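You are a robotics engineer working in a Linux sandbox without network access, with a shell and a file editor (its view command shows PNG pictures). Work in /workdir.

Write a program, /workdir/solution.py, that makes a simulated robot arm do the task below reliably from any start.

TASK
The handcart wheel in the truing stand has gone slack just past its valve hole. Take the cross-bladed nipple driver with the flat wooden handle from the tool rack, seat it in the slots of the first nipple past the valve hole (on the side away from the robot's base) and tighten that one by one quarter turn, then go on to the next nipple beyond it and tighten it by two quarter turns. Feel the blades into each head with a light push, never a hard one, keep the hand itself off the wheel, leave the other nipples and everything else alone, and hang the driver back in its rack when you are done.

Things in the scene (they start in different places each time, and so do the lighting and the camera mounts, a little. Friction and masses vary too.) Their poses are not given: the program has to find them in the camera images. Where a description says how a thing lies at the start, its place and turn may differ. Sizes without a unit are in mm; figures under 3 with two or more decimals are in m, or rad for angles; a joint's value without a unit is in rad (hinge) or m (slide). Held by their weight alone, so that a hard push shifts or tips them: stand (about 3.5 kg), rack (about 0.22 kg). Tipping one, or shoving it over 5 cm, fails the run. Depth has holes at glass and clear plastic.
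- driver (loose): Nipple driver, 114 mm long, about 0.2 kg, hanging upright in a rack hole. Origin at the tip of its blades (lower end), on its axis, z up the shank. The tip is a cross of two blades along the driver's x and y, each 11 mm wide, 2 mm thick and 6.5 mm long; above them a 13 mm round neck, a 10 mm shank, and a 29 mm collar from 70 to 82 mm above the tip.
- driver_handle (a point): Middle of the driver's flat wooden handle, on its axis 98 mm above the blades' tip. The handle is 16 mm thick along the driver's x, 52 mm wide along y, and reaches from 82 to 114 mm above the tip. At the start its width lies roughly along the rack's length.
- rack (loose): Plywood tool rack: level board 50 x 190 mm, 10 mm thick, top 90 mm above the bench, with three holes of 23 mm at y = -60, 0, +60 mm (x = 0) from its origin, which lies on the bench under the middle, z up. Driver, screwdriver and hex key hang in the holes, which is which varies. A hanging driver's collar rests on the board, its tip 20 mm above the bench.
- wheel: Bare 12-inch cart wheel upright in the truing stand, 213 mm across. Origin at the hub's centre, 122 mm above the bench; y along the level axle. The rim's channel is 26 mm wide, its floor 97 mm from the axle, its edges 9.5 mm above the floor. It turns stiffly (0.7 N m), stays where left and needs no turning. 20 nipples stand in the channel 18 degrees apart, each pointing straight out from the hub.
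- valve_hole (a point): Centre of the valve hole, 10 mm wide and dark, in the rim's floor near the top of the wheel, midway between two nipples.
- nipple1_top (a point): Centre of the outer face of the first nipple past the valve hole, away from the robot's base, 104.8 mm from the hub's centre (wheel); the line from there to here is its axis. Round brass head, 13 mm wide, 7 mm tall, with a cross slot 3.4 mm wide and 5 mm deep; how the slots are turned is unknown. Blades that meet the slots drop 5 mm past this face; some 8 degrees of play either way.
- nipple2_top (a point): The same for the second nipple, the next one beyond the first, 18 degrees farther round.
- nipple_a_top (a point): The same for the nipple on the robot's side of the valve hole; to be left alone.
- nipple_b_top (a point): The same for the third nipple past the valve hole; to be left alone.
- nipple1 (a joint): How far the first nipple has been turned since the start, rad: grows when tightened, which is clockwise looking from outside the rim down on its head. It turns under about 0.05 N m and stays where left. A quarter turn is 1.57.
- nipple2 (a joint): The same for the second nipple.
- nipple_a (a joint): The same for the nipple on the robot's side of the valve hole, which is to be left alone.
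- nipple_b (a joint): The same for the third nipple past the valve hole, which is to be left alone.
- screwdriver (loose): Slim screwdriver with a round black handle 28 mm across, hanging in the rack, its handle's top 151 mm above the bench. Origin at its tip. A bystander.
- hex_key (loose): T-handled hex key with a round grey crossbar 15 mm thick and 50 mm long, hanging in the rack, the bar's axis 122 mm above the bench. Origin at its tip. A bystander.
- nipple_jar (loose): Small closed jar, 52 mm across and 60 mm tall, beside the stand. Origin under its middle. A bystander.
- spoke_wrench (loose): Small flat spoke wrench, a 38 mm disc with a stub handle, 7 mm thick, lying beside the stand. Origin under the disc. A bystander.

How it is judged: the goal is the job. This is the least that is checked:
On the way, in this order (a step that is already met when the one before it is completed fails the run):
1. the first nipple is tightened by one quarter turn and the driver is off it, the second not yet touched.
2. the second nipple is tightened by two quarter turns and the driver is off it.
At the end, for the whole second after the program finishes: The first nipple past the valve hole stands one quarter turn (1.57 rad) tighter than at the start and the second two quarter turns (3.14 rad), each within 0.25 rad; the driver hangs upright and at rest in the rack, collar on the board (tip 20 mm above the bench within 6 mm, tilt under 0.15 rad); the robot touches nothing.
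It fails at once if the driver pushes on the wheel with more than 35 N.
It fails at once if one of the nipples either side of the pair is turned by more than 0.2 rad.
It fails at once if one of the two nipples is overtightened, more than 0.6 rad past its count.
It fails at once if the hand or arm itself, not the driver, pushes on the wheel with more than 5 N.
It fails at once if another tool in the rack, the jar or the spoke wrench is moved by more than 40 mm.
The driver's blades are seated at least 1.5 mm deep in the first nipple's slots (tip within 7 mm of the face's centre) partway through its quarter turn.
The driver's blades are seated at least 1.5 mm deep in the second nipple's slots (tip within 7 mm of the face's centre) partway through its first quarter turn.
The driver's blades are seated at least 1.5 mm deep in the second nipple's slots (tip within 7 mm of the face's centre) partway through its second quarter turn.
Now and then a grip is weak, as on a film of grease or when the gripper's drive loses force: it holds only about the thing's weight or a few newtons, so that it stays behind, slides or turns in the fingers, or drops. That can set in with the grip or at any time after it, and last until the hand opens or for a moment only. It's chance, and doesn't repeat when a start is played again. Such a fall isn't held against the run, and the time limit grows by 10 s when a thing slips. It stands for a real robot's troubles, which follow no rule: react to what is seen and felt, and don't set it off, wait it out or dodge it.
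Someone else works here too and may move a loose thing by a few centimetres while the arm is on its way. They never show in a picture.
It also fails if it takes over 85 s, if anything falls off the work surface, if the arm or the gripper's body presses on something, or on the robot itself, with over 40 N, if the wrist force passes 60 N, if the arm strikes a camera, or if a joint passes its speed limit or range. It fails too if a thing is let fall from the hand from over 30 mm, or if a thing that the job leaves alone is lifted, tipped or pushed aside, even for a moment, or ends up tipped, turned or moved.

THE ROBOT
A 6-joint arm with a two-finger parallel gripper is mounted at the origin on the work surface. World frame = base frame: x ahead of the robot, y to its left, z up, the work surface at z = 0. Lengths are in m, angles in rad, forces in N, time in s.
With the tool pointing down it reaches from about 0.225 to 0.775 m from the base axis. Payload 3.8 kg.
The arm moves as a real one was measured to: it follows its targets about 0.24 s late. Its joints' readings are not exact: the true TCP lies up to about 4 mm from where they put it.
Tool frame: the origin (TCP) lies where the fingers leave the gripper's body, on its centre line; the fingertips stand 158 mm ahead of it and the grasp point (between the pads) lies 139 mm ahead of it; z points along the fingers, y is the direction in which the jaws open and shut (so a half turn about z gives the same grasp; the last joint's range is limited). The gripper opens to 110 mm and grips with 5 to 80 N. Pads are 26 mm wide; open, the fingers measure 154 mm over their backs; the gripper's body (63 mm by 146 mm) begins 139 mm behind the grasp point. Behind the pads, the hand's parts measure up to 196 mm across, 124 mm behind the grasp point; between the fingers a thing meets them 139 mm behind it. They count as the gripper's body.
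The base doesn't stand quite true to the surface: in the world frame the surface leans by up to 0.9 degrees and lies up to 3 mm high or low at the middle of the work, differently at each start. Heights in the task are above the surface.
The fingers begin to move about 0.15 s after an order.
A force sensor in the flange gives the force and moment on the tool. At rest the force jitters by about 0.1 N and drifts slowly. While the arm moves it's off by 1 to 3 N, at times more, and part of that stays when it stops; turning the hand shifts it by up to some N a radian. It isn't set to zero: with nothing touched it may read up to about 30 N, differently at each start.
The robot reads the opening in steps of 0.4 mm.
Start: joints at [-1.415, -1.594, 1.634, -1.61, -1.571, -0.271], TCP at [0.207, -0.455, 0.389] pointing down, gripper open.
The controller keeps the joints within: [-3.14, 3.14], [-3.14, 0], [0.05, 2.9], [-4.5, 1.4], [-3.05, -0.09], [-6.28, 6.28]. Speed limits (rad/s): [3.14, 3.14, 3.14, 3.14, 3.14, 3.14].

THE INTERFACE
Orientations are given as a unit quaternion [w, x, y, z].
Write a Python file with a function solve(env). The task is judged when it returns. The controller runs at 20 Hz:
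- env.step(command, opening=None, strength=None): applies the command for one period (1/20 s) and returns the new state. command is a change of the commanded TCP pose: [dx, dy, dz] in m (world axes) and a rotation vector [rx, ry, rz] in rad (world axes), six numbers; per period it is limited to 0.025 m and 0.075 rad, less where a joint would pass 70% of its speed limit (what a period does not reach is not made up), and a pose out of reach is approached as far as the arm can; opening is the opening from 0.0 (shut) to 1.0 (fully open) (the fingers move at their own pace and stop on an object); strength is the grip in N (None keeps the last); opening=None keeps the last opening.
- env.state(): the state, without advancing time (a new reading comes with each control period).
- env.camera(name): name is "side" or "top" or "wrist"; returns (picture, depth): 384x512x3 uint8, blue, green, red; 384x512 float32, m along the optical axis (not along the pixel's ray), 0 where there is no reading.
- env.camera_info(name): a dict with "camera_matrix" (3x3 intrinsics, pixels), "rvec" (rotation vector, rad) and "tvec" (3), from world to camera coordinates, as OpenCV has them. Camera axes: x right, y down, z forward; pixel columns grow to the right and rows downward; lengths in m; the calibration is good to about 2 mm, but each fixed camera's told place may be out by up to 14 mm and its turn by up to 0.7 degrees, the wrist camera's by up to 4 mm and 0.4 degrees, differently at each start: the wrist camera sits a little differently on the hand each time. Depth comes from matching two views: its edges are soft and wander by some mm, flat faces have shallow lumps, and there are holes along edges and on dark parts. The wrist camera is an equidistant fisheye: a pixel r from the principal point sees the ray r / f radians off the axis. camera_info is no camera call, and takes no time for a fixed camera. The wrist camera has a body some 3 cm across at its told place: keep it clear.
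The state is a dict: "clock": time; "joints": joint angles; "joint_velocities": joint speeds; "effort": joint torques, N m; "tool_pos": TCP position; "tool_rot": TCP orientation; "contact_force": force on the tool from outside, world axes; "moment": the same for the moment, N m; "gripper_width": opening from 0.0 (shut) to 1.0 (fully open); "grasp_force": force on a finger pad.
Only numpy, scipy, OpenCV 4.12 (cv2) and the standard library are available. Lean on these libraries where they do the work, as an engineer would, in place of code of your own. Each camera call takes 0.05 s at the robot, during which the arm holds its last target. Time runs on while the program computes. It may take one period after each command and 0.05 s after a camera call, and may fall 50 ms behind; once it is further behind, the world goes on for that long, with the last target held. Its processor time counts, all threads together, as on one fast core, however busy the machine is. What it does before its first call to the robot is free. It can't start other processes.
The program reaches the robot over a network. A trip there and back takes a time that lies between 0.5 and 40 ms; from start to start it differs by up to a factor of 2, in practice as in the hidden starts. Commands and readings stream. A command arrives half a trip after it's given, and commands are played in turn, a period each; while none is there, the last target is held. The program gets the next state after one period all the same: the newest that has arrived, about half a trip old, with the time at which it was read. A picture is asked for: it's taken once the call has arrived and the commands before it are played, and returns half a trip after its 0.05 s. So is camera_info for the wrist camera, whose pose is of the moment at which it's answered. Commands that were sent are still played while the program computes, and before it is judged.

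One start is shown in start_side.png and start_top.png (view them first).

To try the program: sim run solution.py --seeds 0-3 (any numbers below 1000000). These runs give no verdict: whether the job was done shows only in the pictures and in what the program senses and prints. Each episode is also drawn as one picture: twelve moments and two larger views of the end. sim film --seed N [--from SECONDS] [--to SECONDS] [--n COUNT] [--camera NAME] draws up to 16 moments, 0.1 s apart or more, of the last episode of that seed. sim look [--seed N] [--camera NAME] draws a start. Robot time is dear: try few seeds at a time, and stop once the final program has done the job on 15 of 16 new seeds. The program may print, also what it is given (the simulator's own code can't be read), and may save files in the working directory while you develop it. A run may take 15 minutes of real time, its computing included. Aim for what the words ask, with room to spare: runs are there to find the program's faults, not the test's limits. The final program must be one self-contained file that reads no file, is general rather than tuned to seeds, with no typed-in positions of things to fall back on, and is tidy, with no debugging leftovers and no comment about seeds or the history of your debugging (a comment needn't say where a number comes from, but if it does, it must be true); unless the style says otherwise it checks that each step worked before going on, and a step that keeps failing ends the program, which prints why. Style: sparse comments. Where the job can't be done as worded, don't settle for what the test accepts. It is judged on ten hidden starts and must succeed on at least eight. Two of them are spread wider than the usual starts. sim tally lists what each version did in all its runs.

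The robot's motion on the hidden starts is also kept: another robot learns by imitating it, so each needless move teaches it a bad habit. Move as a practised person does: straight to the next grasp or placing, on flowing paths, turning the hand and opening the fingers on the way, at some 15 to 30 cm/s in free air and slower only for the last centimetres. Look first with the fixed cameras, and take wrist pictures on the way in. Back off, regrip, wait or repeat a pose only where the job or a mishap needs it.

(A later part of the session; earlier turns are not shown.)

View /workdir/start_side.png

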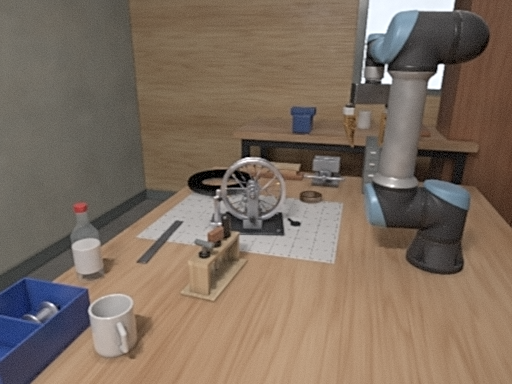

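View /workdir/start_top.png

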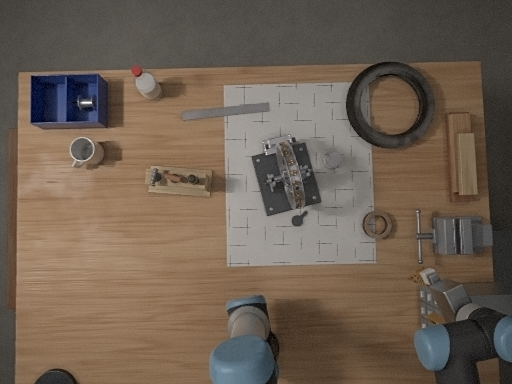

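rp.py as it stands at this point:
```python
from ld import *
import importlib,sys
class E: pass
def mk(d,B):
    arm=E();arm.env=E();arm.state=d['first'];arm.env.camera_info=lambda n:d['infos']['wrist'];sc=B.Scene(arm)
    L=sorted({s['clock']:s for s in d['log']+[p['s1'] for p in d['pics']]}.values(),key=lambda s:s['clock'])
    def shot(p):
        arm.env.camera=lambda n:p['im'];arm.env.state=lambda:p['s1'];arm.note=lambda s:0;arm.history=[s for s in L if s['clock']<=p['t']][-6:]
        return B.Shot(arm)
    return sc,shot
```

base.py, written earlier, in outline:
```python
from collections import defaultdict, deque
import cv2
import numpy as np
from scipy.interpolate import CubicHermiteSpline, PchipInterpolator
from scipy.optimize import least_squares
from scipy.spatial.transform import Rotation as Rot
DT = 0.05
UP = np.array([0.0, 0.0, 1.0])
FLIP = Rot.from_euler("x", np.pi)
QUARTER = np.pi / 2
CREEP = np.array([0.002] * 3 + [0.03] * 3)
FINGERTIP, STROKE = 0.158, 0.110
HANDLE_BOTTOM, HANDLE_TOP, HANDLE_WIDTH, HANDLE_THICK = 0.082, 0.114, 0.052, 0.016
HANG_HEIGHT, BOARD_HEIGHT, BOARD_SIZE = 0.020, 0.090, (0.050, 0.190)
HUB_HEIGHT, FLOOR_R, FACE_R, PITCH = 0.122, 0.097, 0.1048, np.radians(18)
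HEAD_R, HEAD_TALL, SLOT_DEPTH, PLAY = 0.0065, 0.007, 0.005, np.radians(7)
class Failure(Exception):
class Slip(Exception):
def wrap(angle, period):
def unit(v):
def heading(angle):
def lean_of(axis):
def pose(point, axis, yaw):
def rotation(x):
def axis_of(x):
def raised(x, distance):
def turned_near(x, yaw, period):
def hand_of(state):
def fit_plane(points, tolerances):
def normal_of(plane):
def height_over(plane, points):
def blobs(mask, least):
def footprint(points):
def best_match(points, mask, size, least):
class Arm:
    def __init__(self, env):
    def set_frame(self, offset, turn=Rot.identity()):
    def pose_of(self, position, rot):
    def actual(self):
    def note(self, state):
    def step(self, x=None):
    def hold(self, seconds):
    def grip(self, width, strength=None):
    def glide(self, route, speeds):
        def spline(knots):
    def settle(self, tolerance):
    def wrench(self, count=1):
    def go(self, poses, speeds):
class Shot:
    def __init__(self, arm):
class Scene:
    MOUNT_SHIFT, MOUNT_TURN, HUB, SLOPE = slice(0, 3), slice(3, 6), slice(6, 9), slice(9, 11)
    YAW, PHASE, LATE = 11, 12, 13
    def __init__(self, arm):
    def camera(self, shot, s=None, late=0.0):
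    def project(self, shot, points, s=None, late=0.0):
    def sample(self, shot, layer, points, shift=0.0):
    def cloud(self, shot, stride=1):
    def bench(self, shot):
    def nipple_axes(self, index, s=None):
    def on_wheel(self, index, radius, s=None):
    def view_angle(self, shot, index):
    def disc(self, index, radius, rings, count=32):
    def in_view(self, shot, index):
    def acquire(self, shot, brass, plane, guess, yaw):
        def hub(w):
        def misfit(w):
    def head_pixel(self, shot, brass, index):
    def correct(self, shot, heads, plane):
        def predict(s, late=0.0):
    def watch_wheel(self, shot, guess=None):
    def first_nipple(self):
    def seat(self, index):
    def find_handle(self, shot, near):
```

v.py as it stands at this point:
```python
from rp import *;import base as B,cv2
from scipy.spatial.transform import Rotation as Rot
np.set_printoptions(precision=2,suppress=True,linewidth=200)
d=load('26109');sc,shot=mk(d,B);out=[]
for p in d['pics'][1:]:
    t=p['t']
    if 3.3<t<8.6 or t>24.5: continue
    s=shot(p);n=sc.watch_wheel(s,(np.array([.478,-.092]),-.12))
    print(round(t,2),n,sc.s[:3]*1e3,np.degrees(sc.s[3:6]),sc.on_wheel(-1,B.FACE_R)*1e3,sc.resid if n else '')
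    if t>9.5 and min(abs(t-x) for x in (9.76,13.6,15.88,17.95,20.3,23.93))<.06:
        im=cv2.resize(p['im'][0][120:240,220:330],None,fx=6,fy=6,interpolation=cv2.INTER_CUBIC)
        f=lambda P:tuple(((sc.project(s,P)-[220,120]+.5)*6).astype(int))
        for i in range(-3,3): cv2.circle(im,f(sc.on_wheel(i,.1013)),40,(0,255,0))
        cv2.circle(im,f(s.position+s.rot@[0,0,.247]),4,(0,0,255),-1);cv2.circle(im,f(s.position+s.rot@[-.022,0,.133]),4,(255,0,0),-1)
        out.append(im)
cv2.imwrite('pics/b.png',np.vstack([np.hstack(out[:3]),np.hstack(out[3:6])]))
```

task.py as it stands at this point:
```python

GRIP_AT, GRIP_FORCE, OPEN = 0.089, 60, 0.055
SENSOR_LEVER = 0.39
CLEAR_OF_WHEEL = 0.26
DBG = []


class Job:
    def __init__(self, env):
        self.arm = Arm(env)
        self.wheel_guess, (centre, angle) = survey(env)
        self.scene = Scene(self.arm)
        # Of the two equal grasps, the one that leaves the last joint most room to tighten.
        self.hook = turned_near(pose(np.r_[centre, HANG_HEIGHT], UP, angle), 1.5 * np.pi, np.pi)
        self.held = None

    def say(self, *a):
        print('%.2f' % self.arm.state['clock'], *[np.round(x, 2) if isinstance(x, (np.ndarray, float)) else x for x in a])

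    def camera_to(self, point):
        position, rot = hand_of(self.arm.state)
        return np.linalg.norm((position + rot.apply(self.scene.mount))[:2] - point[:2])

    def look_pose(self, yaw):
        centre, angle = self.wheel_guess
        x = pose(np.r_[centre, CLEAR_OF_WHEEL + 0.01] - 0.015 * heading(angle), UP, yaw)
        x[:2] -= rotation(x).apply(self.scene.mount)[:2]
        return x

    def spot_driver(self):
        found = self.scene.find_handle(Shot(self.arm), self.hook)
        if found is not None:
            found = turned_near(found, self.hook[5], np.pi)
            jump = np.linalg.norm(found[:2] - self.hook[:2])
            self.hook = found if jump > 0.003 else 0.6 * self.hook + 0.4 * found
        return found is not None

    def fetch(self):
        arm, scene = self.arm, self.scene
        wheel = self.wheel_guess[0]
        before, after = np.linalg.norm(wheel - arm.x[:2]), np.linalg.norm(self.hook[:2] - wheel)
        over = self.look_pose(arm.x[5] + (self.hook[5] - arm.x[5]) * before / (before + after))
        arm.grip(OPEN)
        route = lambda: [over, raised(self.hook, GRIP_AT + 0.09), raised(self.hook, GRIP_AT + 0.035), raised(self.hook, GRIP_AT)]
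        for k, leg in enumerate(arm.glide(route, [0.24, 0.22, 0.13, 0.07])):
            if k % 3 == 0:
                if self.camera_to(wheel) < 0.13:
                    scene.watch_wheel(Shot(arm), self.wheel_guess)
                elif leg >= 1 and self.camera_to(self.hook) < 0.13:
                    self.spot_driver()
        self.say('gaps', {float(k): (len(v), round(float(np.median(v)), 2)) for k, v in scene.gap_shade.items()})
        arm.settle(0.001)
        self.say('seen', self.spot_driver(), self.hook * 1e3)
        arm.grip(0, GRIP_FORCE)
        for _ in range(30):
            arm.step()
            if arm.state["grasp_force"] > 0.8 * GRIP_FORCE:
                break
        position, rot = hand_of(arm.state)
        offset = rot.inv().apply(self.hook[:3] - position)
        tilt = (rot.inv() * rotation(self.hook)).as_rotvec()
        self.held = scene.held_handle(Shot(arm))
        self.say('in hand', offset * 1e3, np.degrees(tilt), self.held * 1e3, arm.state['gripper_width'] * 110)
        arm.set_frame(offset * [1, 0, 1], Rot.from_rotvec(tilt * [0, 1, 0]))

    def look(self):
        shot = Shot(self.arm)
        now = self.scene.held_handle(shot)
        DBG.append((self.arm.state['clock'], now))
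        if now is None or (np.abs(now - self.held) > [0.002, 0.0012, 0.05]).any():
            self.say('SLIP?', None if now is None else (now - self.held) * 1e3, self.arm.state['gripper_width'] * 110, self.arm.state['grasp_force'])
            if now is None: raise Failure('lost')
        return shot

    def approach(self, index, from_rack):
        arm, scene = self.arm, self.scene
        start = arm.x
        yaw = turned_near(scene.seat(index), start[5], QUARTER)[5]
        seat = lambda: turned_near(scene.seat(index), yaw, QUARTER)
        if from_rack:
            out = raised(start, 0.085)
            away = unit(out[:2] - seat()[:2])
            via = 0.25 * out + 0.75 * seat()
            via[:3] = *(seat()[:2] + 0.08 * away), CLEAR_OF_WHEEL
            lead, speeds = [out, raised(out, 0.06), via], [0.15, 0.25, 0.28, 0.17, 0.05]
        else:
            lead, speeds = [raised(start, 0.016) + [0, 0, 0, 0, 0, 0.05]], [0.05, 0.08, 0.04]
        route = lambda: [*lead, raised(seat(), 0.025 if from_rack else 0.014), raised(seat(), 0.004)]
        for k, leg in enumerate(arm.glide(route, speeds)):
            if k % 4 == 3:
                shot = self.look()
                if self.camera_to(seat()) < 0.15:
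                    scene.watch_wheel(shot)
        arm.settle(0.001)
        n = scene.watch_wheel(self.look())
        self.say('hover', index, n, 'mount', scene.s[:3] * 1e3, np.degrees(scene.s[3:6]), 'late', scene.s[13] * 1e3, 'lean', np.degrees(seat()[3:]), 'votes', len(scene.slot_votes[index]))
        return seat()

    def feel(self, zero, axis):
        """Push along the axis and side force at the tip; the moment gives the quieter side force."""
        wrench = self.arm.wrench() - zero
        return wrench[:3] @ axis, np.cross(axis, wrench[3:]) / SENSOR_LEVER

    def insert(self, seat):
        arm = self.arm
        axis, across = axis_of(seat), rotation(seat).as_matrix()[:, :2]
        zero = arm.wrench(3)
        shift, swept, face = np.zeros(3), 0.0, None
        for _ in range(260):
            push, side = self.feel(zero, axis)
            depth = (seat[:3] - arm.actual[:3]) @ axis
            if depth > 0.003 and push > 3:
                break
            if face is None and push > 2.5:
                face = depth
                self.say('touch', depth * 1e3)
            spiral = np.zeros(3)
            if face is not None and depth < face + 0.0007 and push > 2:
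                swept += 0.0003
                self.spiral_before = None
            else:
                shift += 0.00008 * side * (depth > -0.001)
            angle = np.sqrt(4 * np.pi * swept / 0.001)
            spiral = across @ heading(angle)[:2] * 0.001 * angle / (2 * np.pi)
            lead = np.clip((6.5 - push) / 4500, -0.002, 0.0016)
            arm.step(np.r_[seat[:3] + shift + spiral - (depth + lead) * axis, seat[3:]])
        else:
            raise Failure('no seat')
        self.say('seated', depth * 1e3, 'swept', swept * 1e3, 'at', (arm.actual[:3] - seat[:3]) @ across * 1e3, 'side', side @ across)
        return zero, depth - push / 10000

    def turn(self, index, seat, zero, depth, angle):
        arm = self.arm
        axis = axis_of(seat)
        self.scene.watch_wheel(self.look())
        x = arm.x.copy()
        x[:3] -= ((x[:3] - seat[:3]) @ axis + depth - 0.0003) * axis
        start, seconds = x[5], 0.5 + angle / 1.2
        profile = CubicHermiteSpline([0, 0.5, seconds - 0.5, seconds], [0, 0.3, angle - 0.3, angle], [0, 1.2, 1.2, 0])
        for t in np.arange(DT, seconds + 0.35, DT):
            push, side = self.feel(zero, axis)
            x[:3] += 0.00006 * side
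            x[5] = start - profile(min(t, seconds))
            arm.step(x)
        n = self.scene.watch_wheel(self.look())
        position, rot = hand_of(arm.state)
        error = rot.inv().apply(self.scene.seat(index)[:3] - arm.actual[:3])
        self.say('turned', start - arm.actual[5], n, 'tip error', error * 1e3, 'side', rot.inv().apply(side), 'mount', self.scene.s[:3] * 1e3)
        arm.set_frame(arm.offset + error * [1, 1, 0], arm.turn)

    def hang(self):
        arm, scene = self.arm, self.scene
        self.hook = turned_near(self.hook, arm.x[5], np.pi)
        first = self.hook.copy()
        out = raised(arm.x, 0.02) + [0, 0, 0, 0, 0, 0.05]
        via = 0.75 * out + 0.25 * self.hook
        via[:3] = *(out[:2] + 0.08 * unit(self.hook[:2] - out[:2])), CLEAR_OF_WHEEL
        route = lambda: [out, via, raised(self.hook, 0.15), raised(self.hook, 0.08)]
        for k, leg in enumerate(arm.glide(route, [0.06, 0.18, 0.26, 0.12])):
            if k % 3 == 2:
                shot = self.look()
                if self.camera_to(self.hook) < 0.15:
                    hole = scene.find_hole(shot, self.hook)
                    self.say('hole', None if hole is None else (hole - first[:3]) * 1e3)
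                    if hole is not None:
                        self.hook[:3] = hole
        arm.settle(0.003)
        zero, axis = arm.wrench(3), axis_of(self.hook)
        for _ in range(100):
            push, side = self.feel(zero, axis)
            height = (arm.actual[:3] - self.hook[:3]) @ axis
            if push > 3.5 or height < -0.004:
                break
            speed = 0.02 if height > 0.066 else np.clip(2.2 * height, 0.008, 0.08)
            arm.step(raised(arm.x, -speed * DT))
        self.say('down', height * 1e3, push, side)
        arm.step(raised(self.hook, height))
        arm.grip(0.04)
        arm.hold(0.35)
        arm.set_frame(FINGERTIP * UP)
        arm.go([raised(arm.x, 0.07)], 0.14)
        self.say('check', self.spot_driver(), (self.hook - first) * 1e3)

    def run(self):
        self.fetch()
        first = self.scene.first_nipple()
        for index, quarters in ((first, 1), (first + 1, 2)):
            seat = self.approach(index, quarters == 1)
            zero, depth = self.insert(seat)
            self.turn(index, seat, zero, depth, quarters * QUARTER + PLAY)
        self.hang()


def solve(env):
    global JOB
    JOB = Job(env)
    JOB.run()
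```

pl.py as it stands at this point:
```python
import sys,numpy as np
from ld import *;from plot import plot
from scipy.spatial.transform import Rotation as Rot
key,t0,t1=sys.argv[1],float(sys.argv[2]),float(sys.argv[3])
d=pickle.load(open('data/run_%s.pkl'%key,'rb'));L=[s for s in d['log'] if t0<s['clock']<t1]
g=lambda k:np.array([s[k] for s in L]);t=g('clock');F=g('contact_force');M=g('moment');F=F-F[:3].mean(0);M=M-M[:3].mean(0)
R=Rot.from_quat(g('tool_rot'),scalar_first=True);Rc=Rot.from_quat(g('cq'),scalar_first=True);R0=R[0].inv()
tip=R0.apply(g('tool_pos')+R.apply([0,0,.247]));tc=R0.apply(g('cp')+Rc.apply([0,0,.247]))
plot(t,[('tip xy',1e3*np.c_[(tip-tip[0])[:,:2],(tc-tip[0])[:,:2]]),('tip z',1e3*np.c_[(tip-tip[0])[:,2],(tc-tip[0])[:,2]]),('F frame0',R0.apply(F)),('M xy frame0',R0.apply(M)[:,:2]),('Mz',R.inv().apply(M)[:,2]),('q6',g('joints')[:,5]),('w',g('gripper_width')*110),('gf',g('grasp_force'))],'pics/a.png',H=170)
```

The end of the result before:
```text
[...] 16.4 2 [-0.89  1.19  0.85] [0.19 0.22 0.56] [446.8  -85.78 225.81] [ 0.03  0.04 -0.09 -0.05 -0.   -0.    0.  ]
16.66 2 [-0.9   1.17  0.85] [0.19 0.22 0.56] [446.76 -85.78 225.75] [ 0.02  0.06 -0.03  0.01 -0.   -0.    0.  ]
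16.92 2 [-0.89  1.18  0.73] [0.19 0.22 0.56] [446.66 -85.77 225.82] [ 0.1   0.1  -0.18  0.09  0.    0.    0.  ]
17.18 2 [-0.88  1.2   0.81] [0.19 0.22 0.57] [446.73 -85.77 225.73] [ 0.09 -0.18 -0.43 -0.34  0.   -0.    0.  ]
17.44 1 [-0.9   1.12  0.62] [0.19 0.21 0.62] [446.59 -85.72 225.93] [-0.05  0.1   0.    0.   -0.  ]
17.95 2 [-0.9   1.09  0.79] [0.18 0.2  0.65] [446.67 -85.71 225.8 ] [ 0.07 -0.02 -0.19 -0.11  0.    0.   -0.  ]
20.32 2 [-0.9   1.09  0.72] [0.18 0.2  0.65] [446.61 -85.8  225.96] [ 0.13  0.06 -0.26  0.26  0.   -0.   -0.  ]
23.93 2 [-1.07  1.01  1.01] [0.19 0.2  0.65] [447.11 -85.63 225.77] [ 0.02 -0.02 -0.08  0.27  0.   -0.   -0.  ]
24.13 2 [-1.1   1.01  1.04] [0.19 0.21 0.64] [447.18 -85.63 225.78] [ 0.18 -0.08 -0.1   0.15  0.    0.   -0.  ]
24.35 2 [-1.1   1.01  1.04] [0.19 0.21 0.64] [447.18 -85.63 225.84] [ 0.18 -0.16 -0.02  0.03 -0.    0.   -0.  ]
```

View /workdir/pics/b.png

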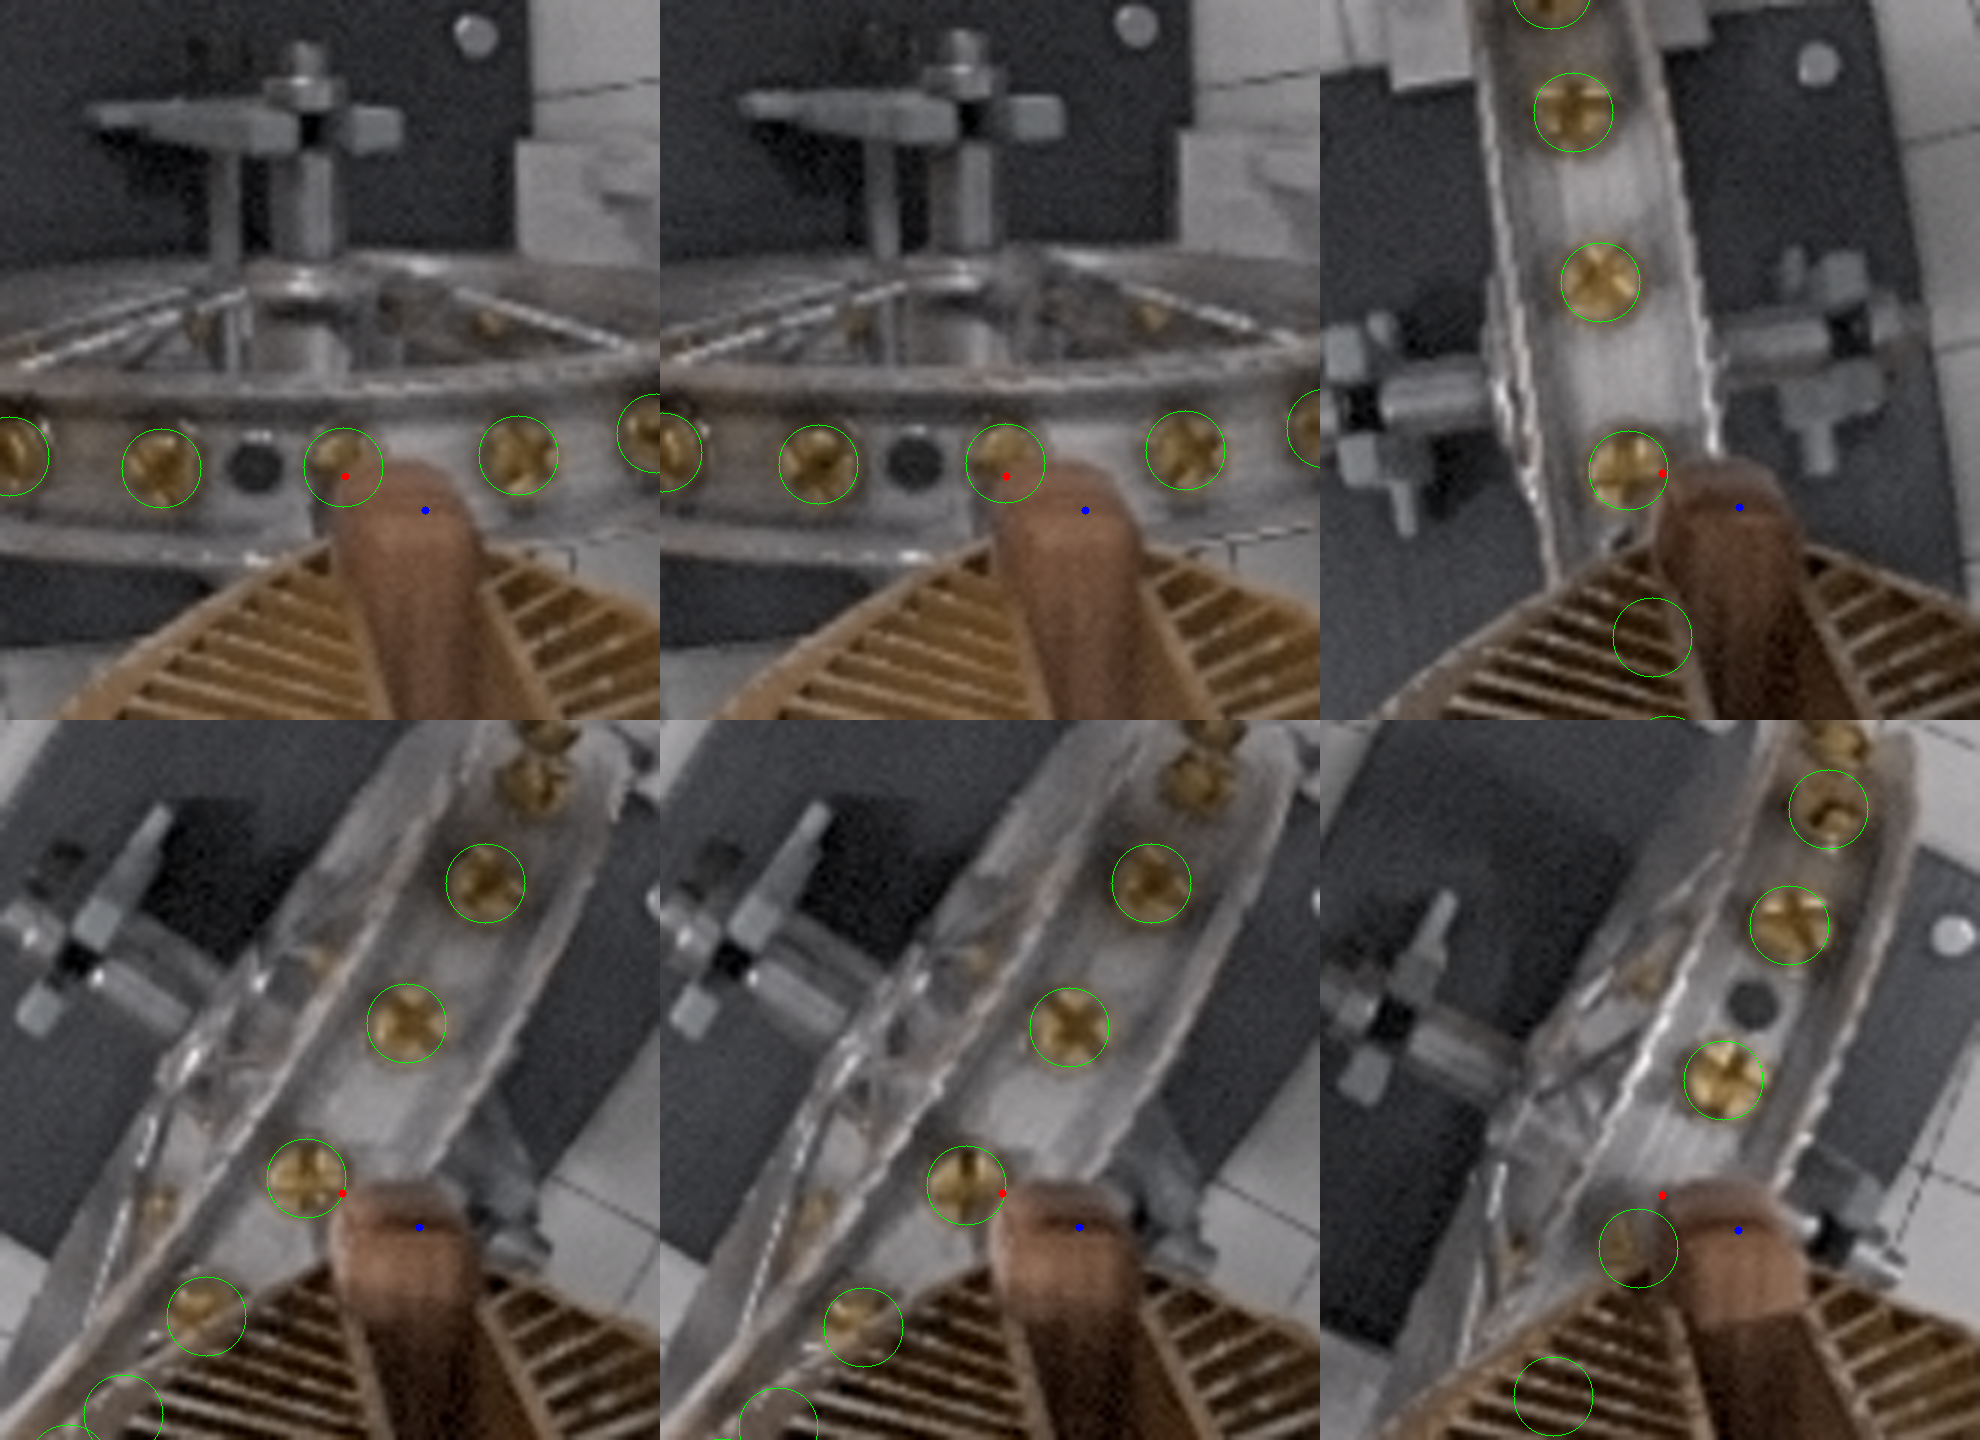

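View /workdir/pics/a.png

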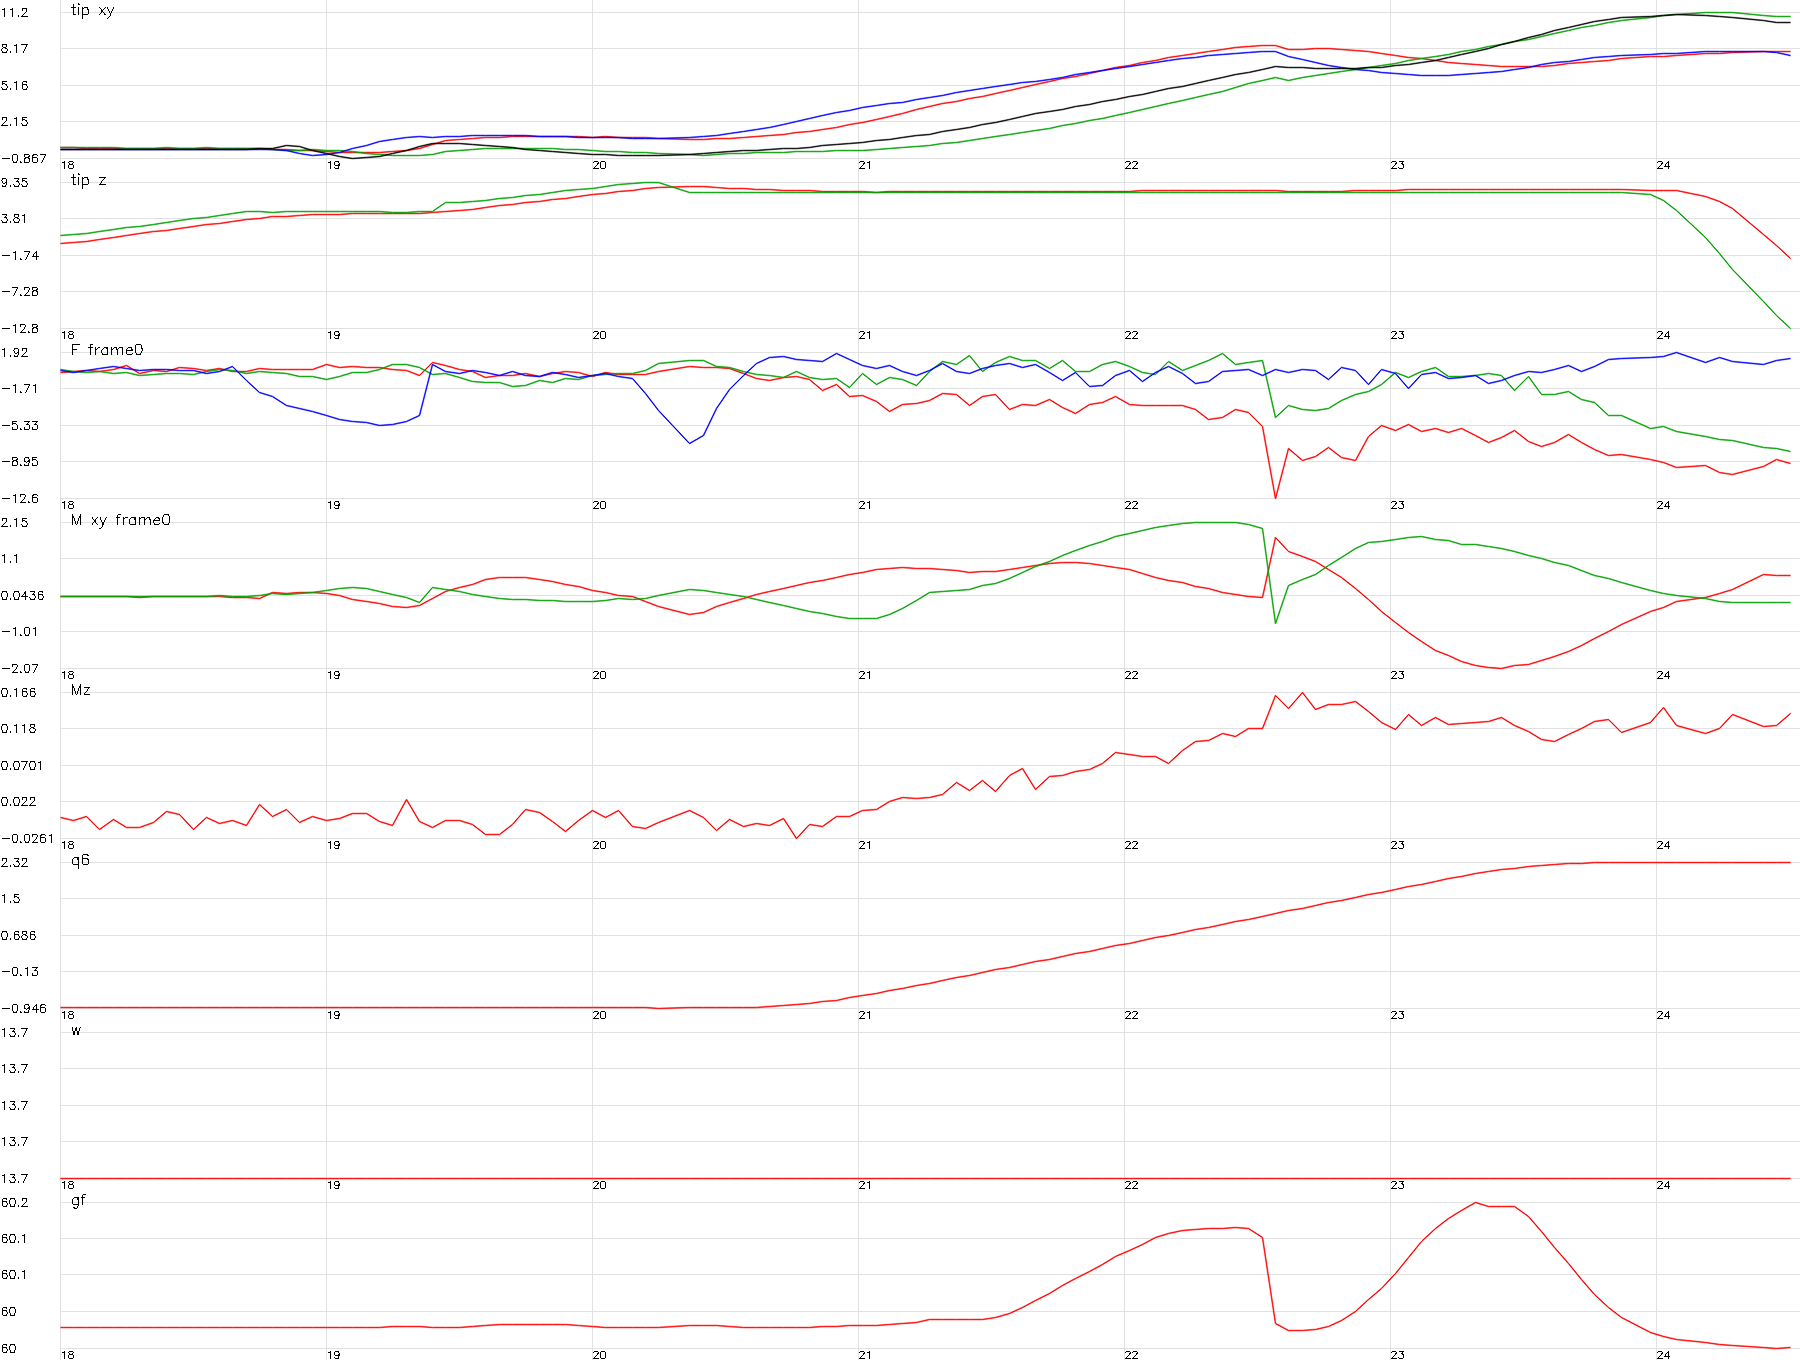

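```bash
cd /workdir; sim film --seed 0 --from 13.5 --to 20.3 --n 2 --camera side; sim film --seed 0 --from 13.5 --to 20.3 --n 2 --camera wrist; sim look --seed 0 --camera side; cat > v.py <<'E'
from rp import *;import base as B,cv2
d=load('26109');sc,shot=mk(d,B);out=[]
for t in (6.1,6.6,6.9,7.1,7.4,7.6,7.9,8.15,8.4,8.67,8.93,9.76):
    p=min(d['pics'],key=lambda p:abs(p['t']-t))
    out.append(cv2.resize(cv2.convertScaleAbs(p['im'][0][175:225,255:305],alpha=1.5),None,fx=6.5,fy=6.5,interpolation=cv2.INTER_CUBIC))
cv2.imwrite('pics/b.png',np.vstack([np.hstack(out[:6]),np.hstack(out[6:])]))
E
python3 v.py
```

View /workdir/pics/b.png

```text
picture: /workdir/pics/part_0_0.png
picture: /workdir/pics/part_1_0.png
picture: /workdir/pics/look_1.png
```

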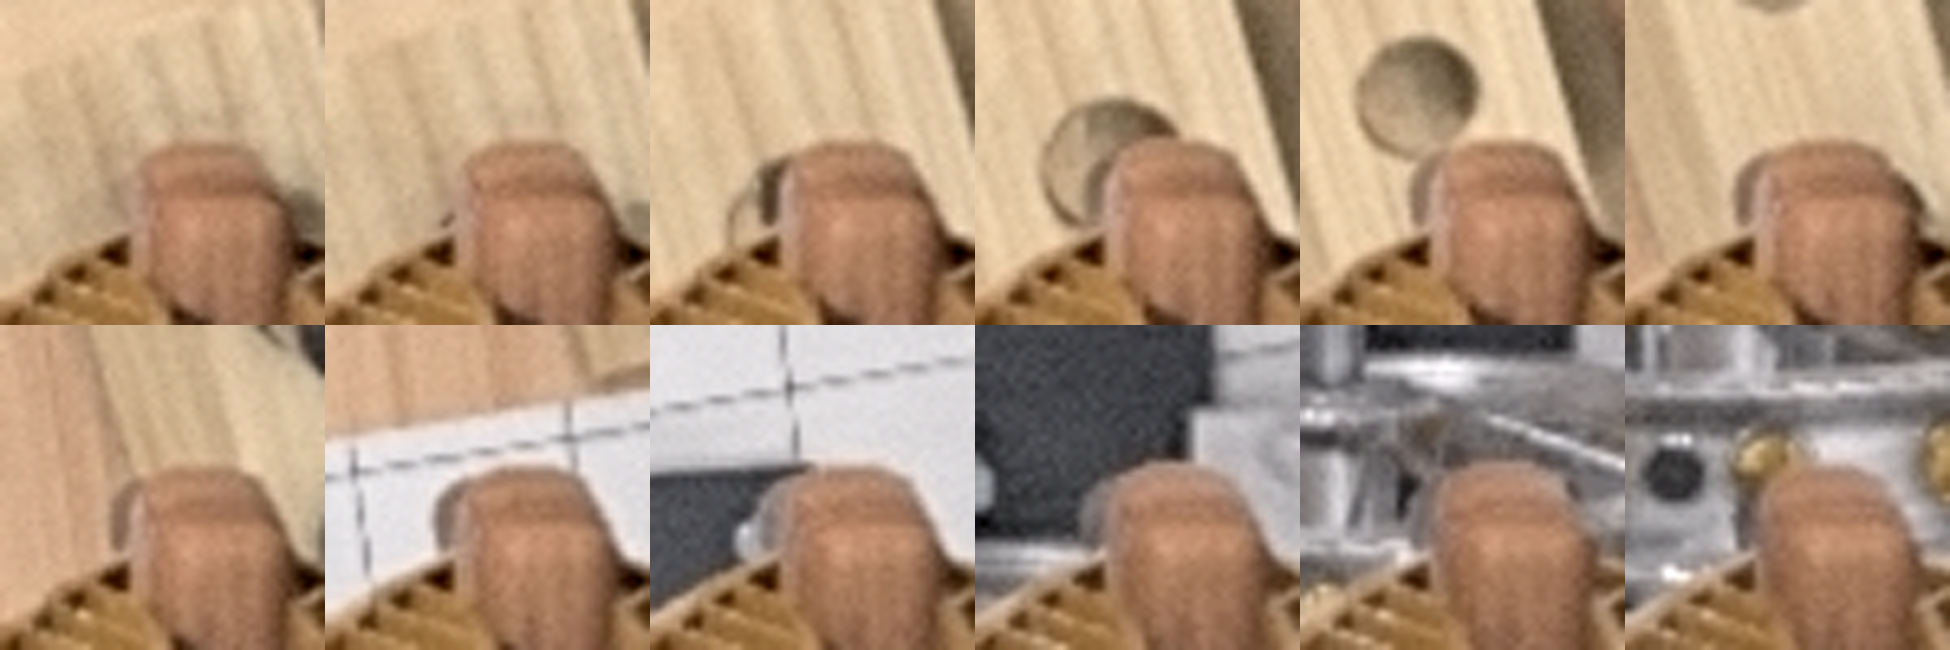

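```bash
cd /workdir; python3 - <<'E'
t=open('task.py').read()
t=t.replace("        arm.grip(OPEN)\n","        arm.grip(OPEN)\n        arm.set_frame(np.array([0,0,0.158]),Rot.from_rotvec([0,-np.radians(13),0]))\n")
t=t.replace("GRIP_AT, GRIP_FORCE, OPEN = 0.089, 60","GRIP_AT, GRIP_FORCE, OPEN = 0.090, 80")
t=t.replace("self.held * 1e3, ","").replace("tilt = (rot.inv() * rotation(self.hook)).as_rotvec()","tilt = (rot.inv() * rotation(self.hook)).as_rotvec();DBG.append((offset,tilt,scene.s.copy()))")
t=t[:t.index("    def run(self)")]+'''
    def look(self): return Shot(self.arm)
    def run(self):
        self.fetch()
        seat=self.approach(self.scene.first_nipple(),True)
        arm=self.arm
        arm.go([raised(arm.x,.04)],.1)
        x=pose([0.36,0.6,0.33],UP,np.pi)
        arm.go([x],.25);arm.hold(.5);arm.env.camera('side');arm.env.camera_info('side');Shot(arm)
        DBG.append(self.scene.s.copy())

def solve(env):
    Job(env).run()
'''
open('task_x.py','w').write(t)
E
cat base.py survey.py task_x.py harness.py > dev.py; sim run dev.py --seeds 1-2
cat > v.py <<'E'
from rp import *;import base as B,cv2
from scipy.spatial.transform import Rotation as Rot
rows=[];S=[]
for key in ('54053','11735'):
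    d=load(key);sc,shot=mk(d,B);out=[];off,tilt,sc.s=d['dbg'][0]
    P=[p for p in d['pics'] if p['name']=='wrist'][-17:]
    for p in P[0:2]+P[3::2][:6]+P[-2:]:
        s=shot(p);w=np.s_[155:235,250:310]
        im=cv2.resize(cv2.convertScaleAbs(p['im'][0][w],alpha=1.4),None,fx=6.5,fy=6.5,interpolation=cv2.INTER_CUBIC)
        for h in (0,.0065):
            uv=(sc.project(s,s.position+s.rot@(off-h*Rot.from_rotvec(tilt).apply([0,0,1])))-[250,155]+.5)*6.5;cv2.circle(im,tuple(uv.astype(int)),2,(0,0,255),-1)
        z=cv2.resize(cv2.applyColorMap(np.clip((p['im'][1][w]-.19)/.15*255,0,255).astype('u1'),cv2.COLORMAP_TURBO),None,fx=6.5,fy=6.5,interpolation=cv2.INTER_NEAREST)
        out.append((im,z))
    rows+=[np.hstack([o[0] for o in out[:5]]),np.hstack([o[0] for o in out[5:]]),np.hstack([o[1] for o in out[5:]])]
    S.append([p for p in d['pics'] if p['name']=='side'][0]['im'][0])
cv2.imwrite('pics/a.png',np.vstack(rows[:3]));cv2.imwrite('pics/b.png',np.vstack(rows[3:]));cv2.imwrite('pics/c.png',cv2.resize(np.hstack(S),None,fx=1.9,fy=1.9,interpolation=cv2.INTER_CUBIC))
E
python3 v.py
```

View /workdir/pics/a.png

View /workdir/pics/c.png

```text
seed 1: ran (15.86 s, 0.07 s of it while the program computed)
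  peaks (forces smoothed over 0.04 s; joint_speed as a share of its limit): {'wrist_N': 2.88, 'joint_speed': 0.47}
  printed:
    5.12 gaps {-0.5: (4, -0.7), 0.5: (4, 0.09), 1.5: (2, -0.01)}
    5.48 seen True [ 4.86510e+02  2.35630e+02  1.98500e+01 -1.49000e+00  1.17700e+01
      4.67948e+03]
    5.90 in hand [-2.0500e+01 -9.0000e-02  2.4547e+02] [  0.02 -13.    -0.13] 13.35
    9.72 hover 0 2 mount [-0.88 -2.81 -0.1 ] [0.22 0.11 0.36] late -4.54 lean [-2.6000e-01 -6.0000e-02  2.9439e+02] votes 4
    KEY 54053
seed 2: ran (16.23 s)
  peaks (forces smoothed over 0.04 s; joint_speed as a share of its limit): {'wrist_N': 3.63, 'joint_speed': 0.54}
  printed:
    5.12 gaps {-1.5: (4, -0.62), -0.5: (4, 0.28), 0.5: (4, 0.15), 1.5: (1, -0.01)}
    5.39 seen True [ 5.20640e+02  2.61560e+02  2.49400e+01  8.37000e+00 -2.92000e+00
      4.19173e+03]
    5.80 in hand [-2.0570e+01  3.0000e-02  2.4568e+02] [ -0.   -13.     0.09] 13.35
    10.02 hover -1 2 mount [-0.71  0.43  0.15] [ 0.12 -0.16  0.21] late -7.84 lean [ -4.38  -9.94 244.46] votes 4
    KEY 11735
seed 1 drawn, picture: /workdir/pics/film_18_1.png
seed 2 drawn, picture: /workdir/pics/film_18_2.png
2 run
```

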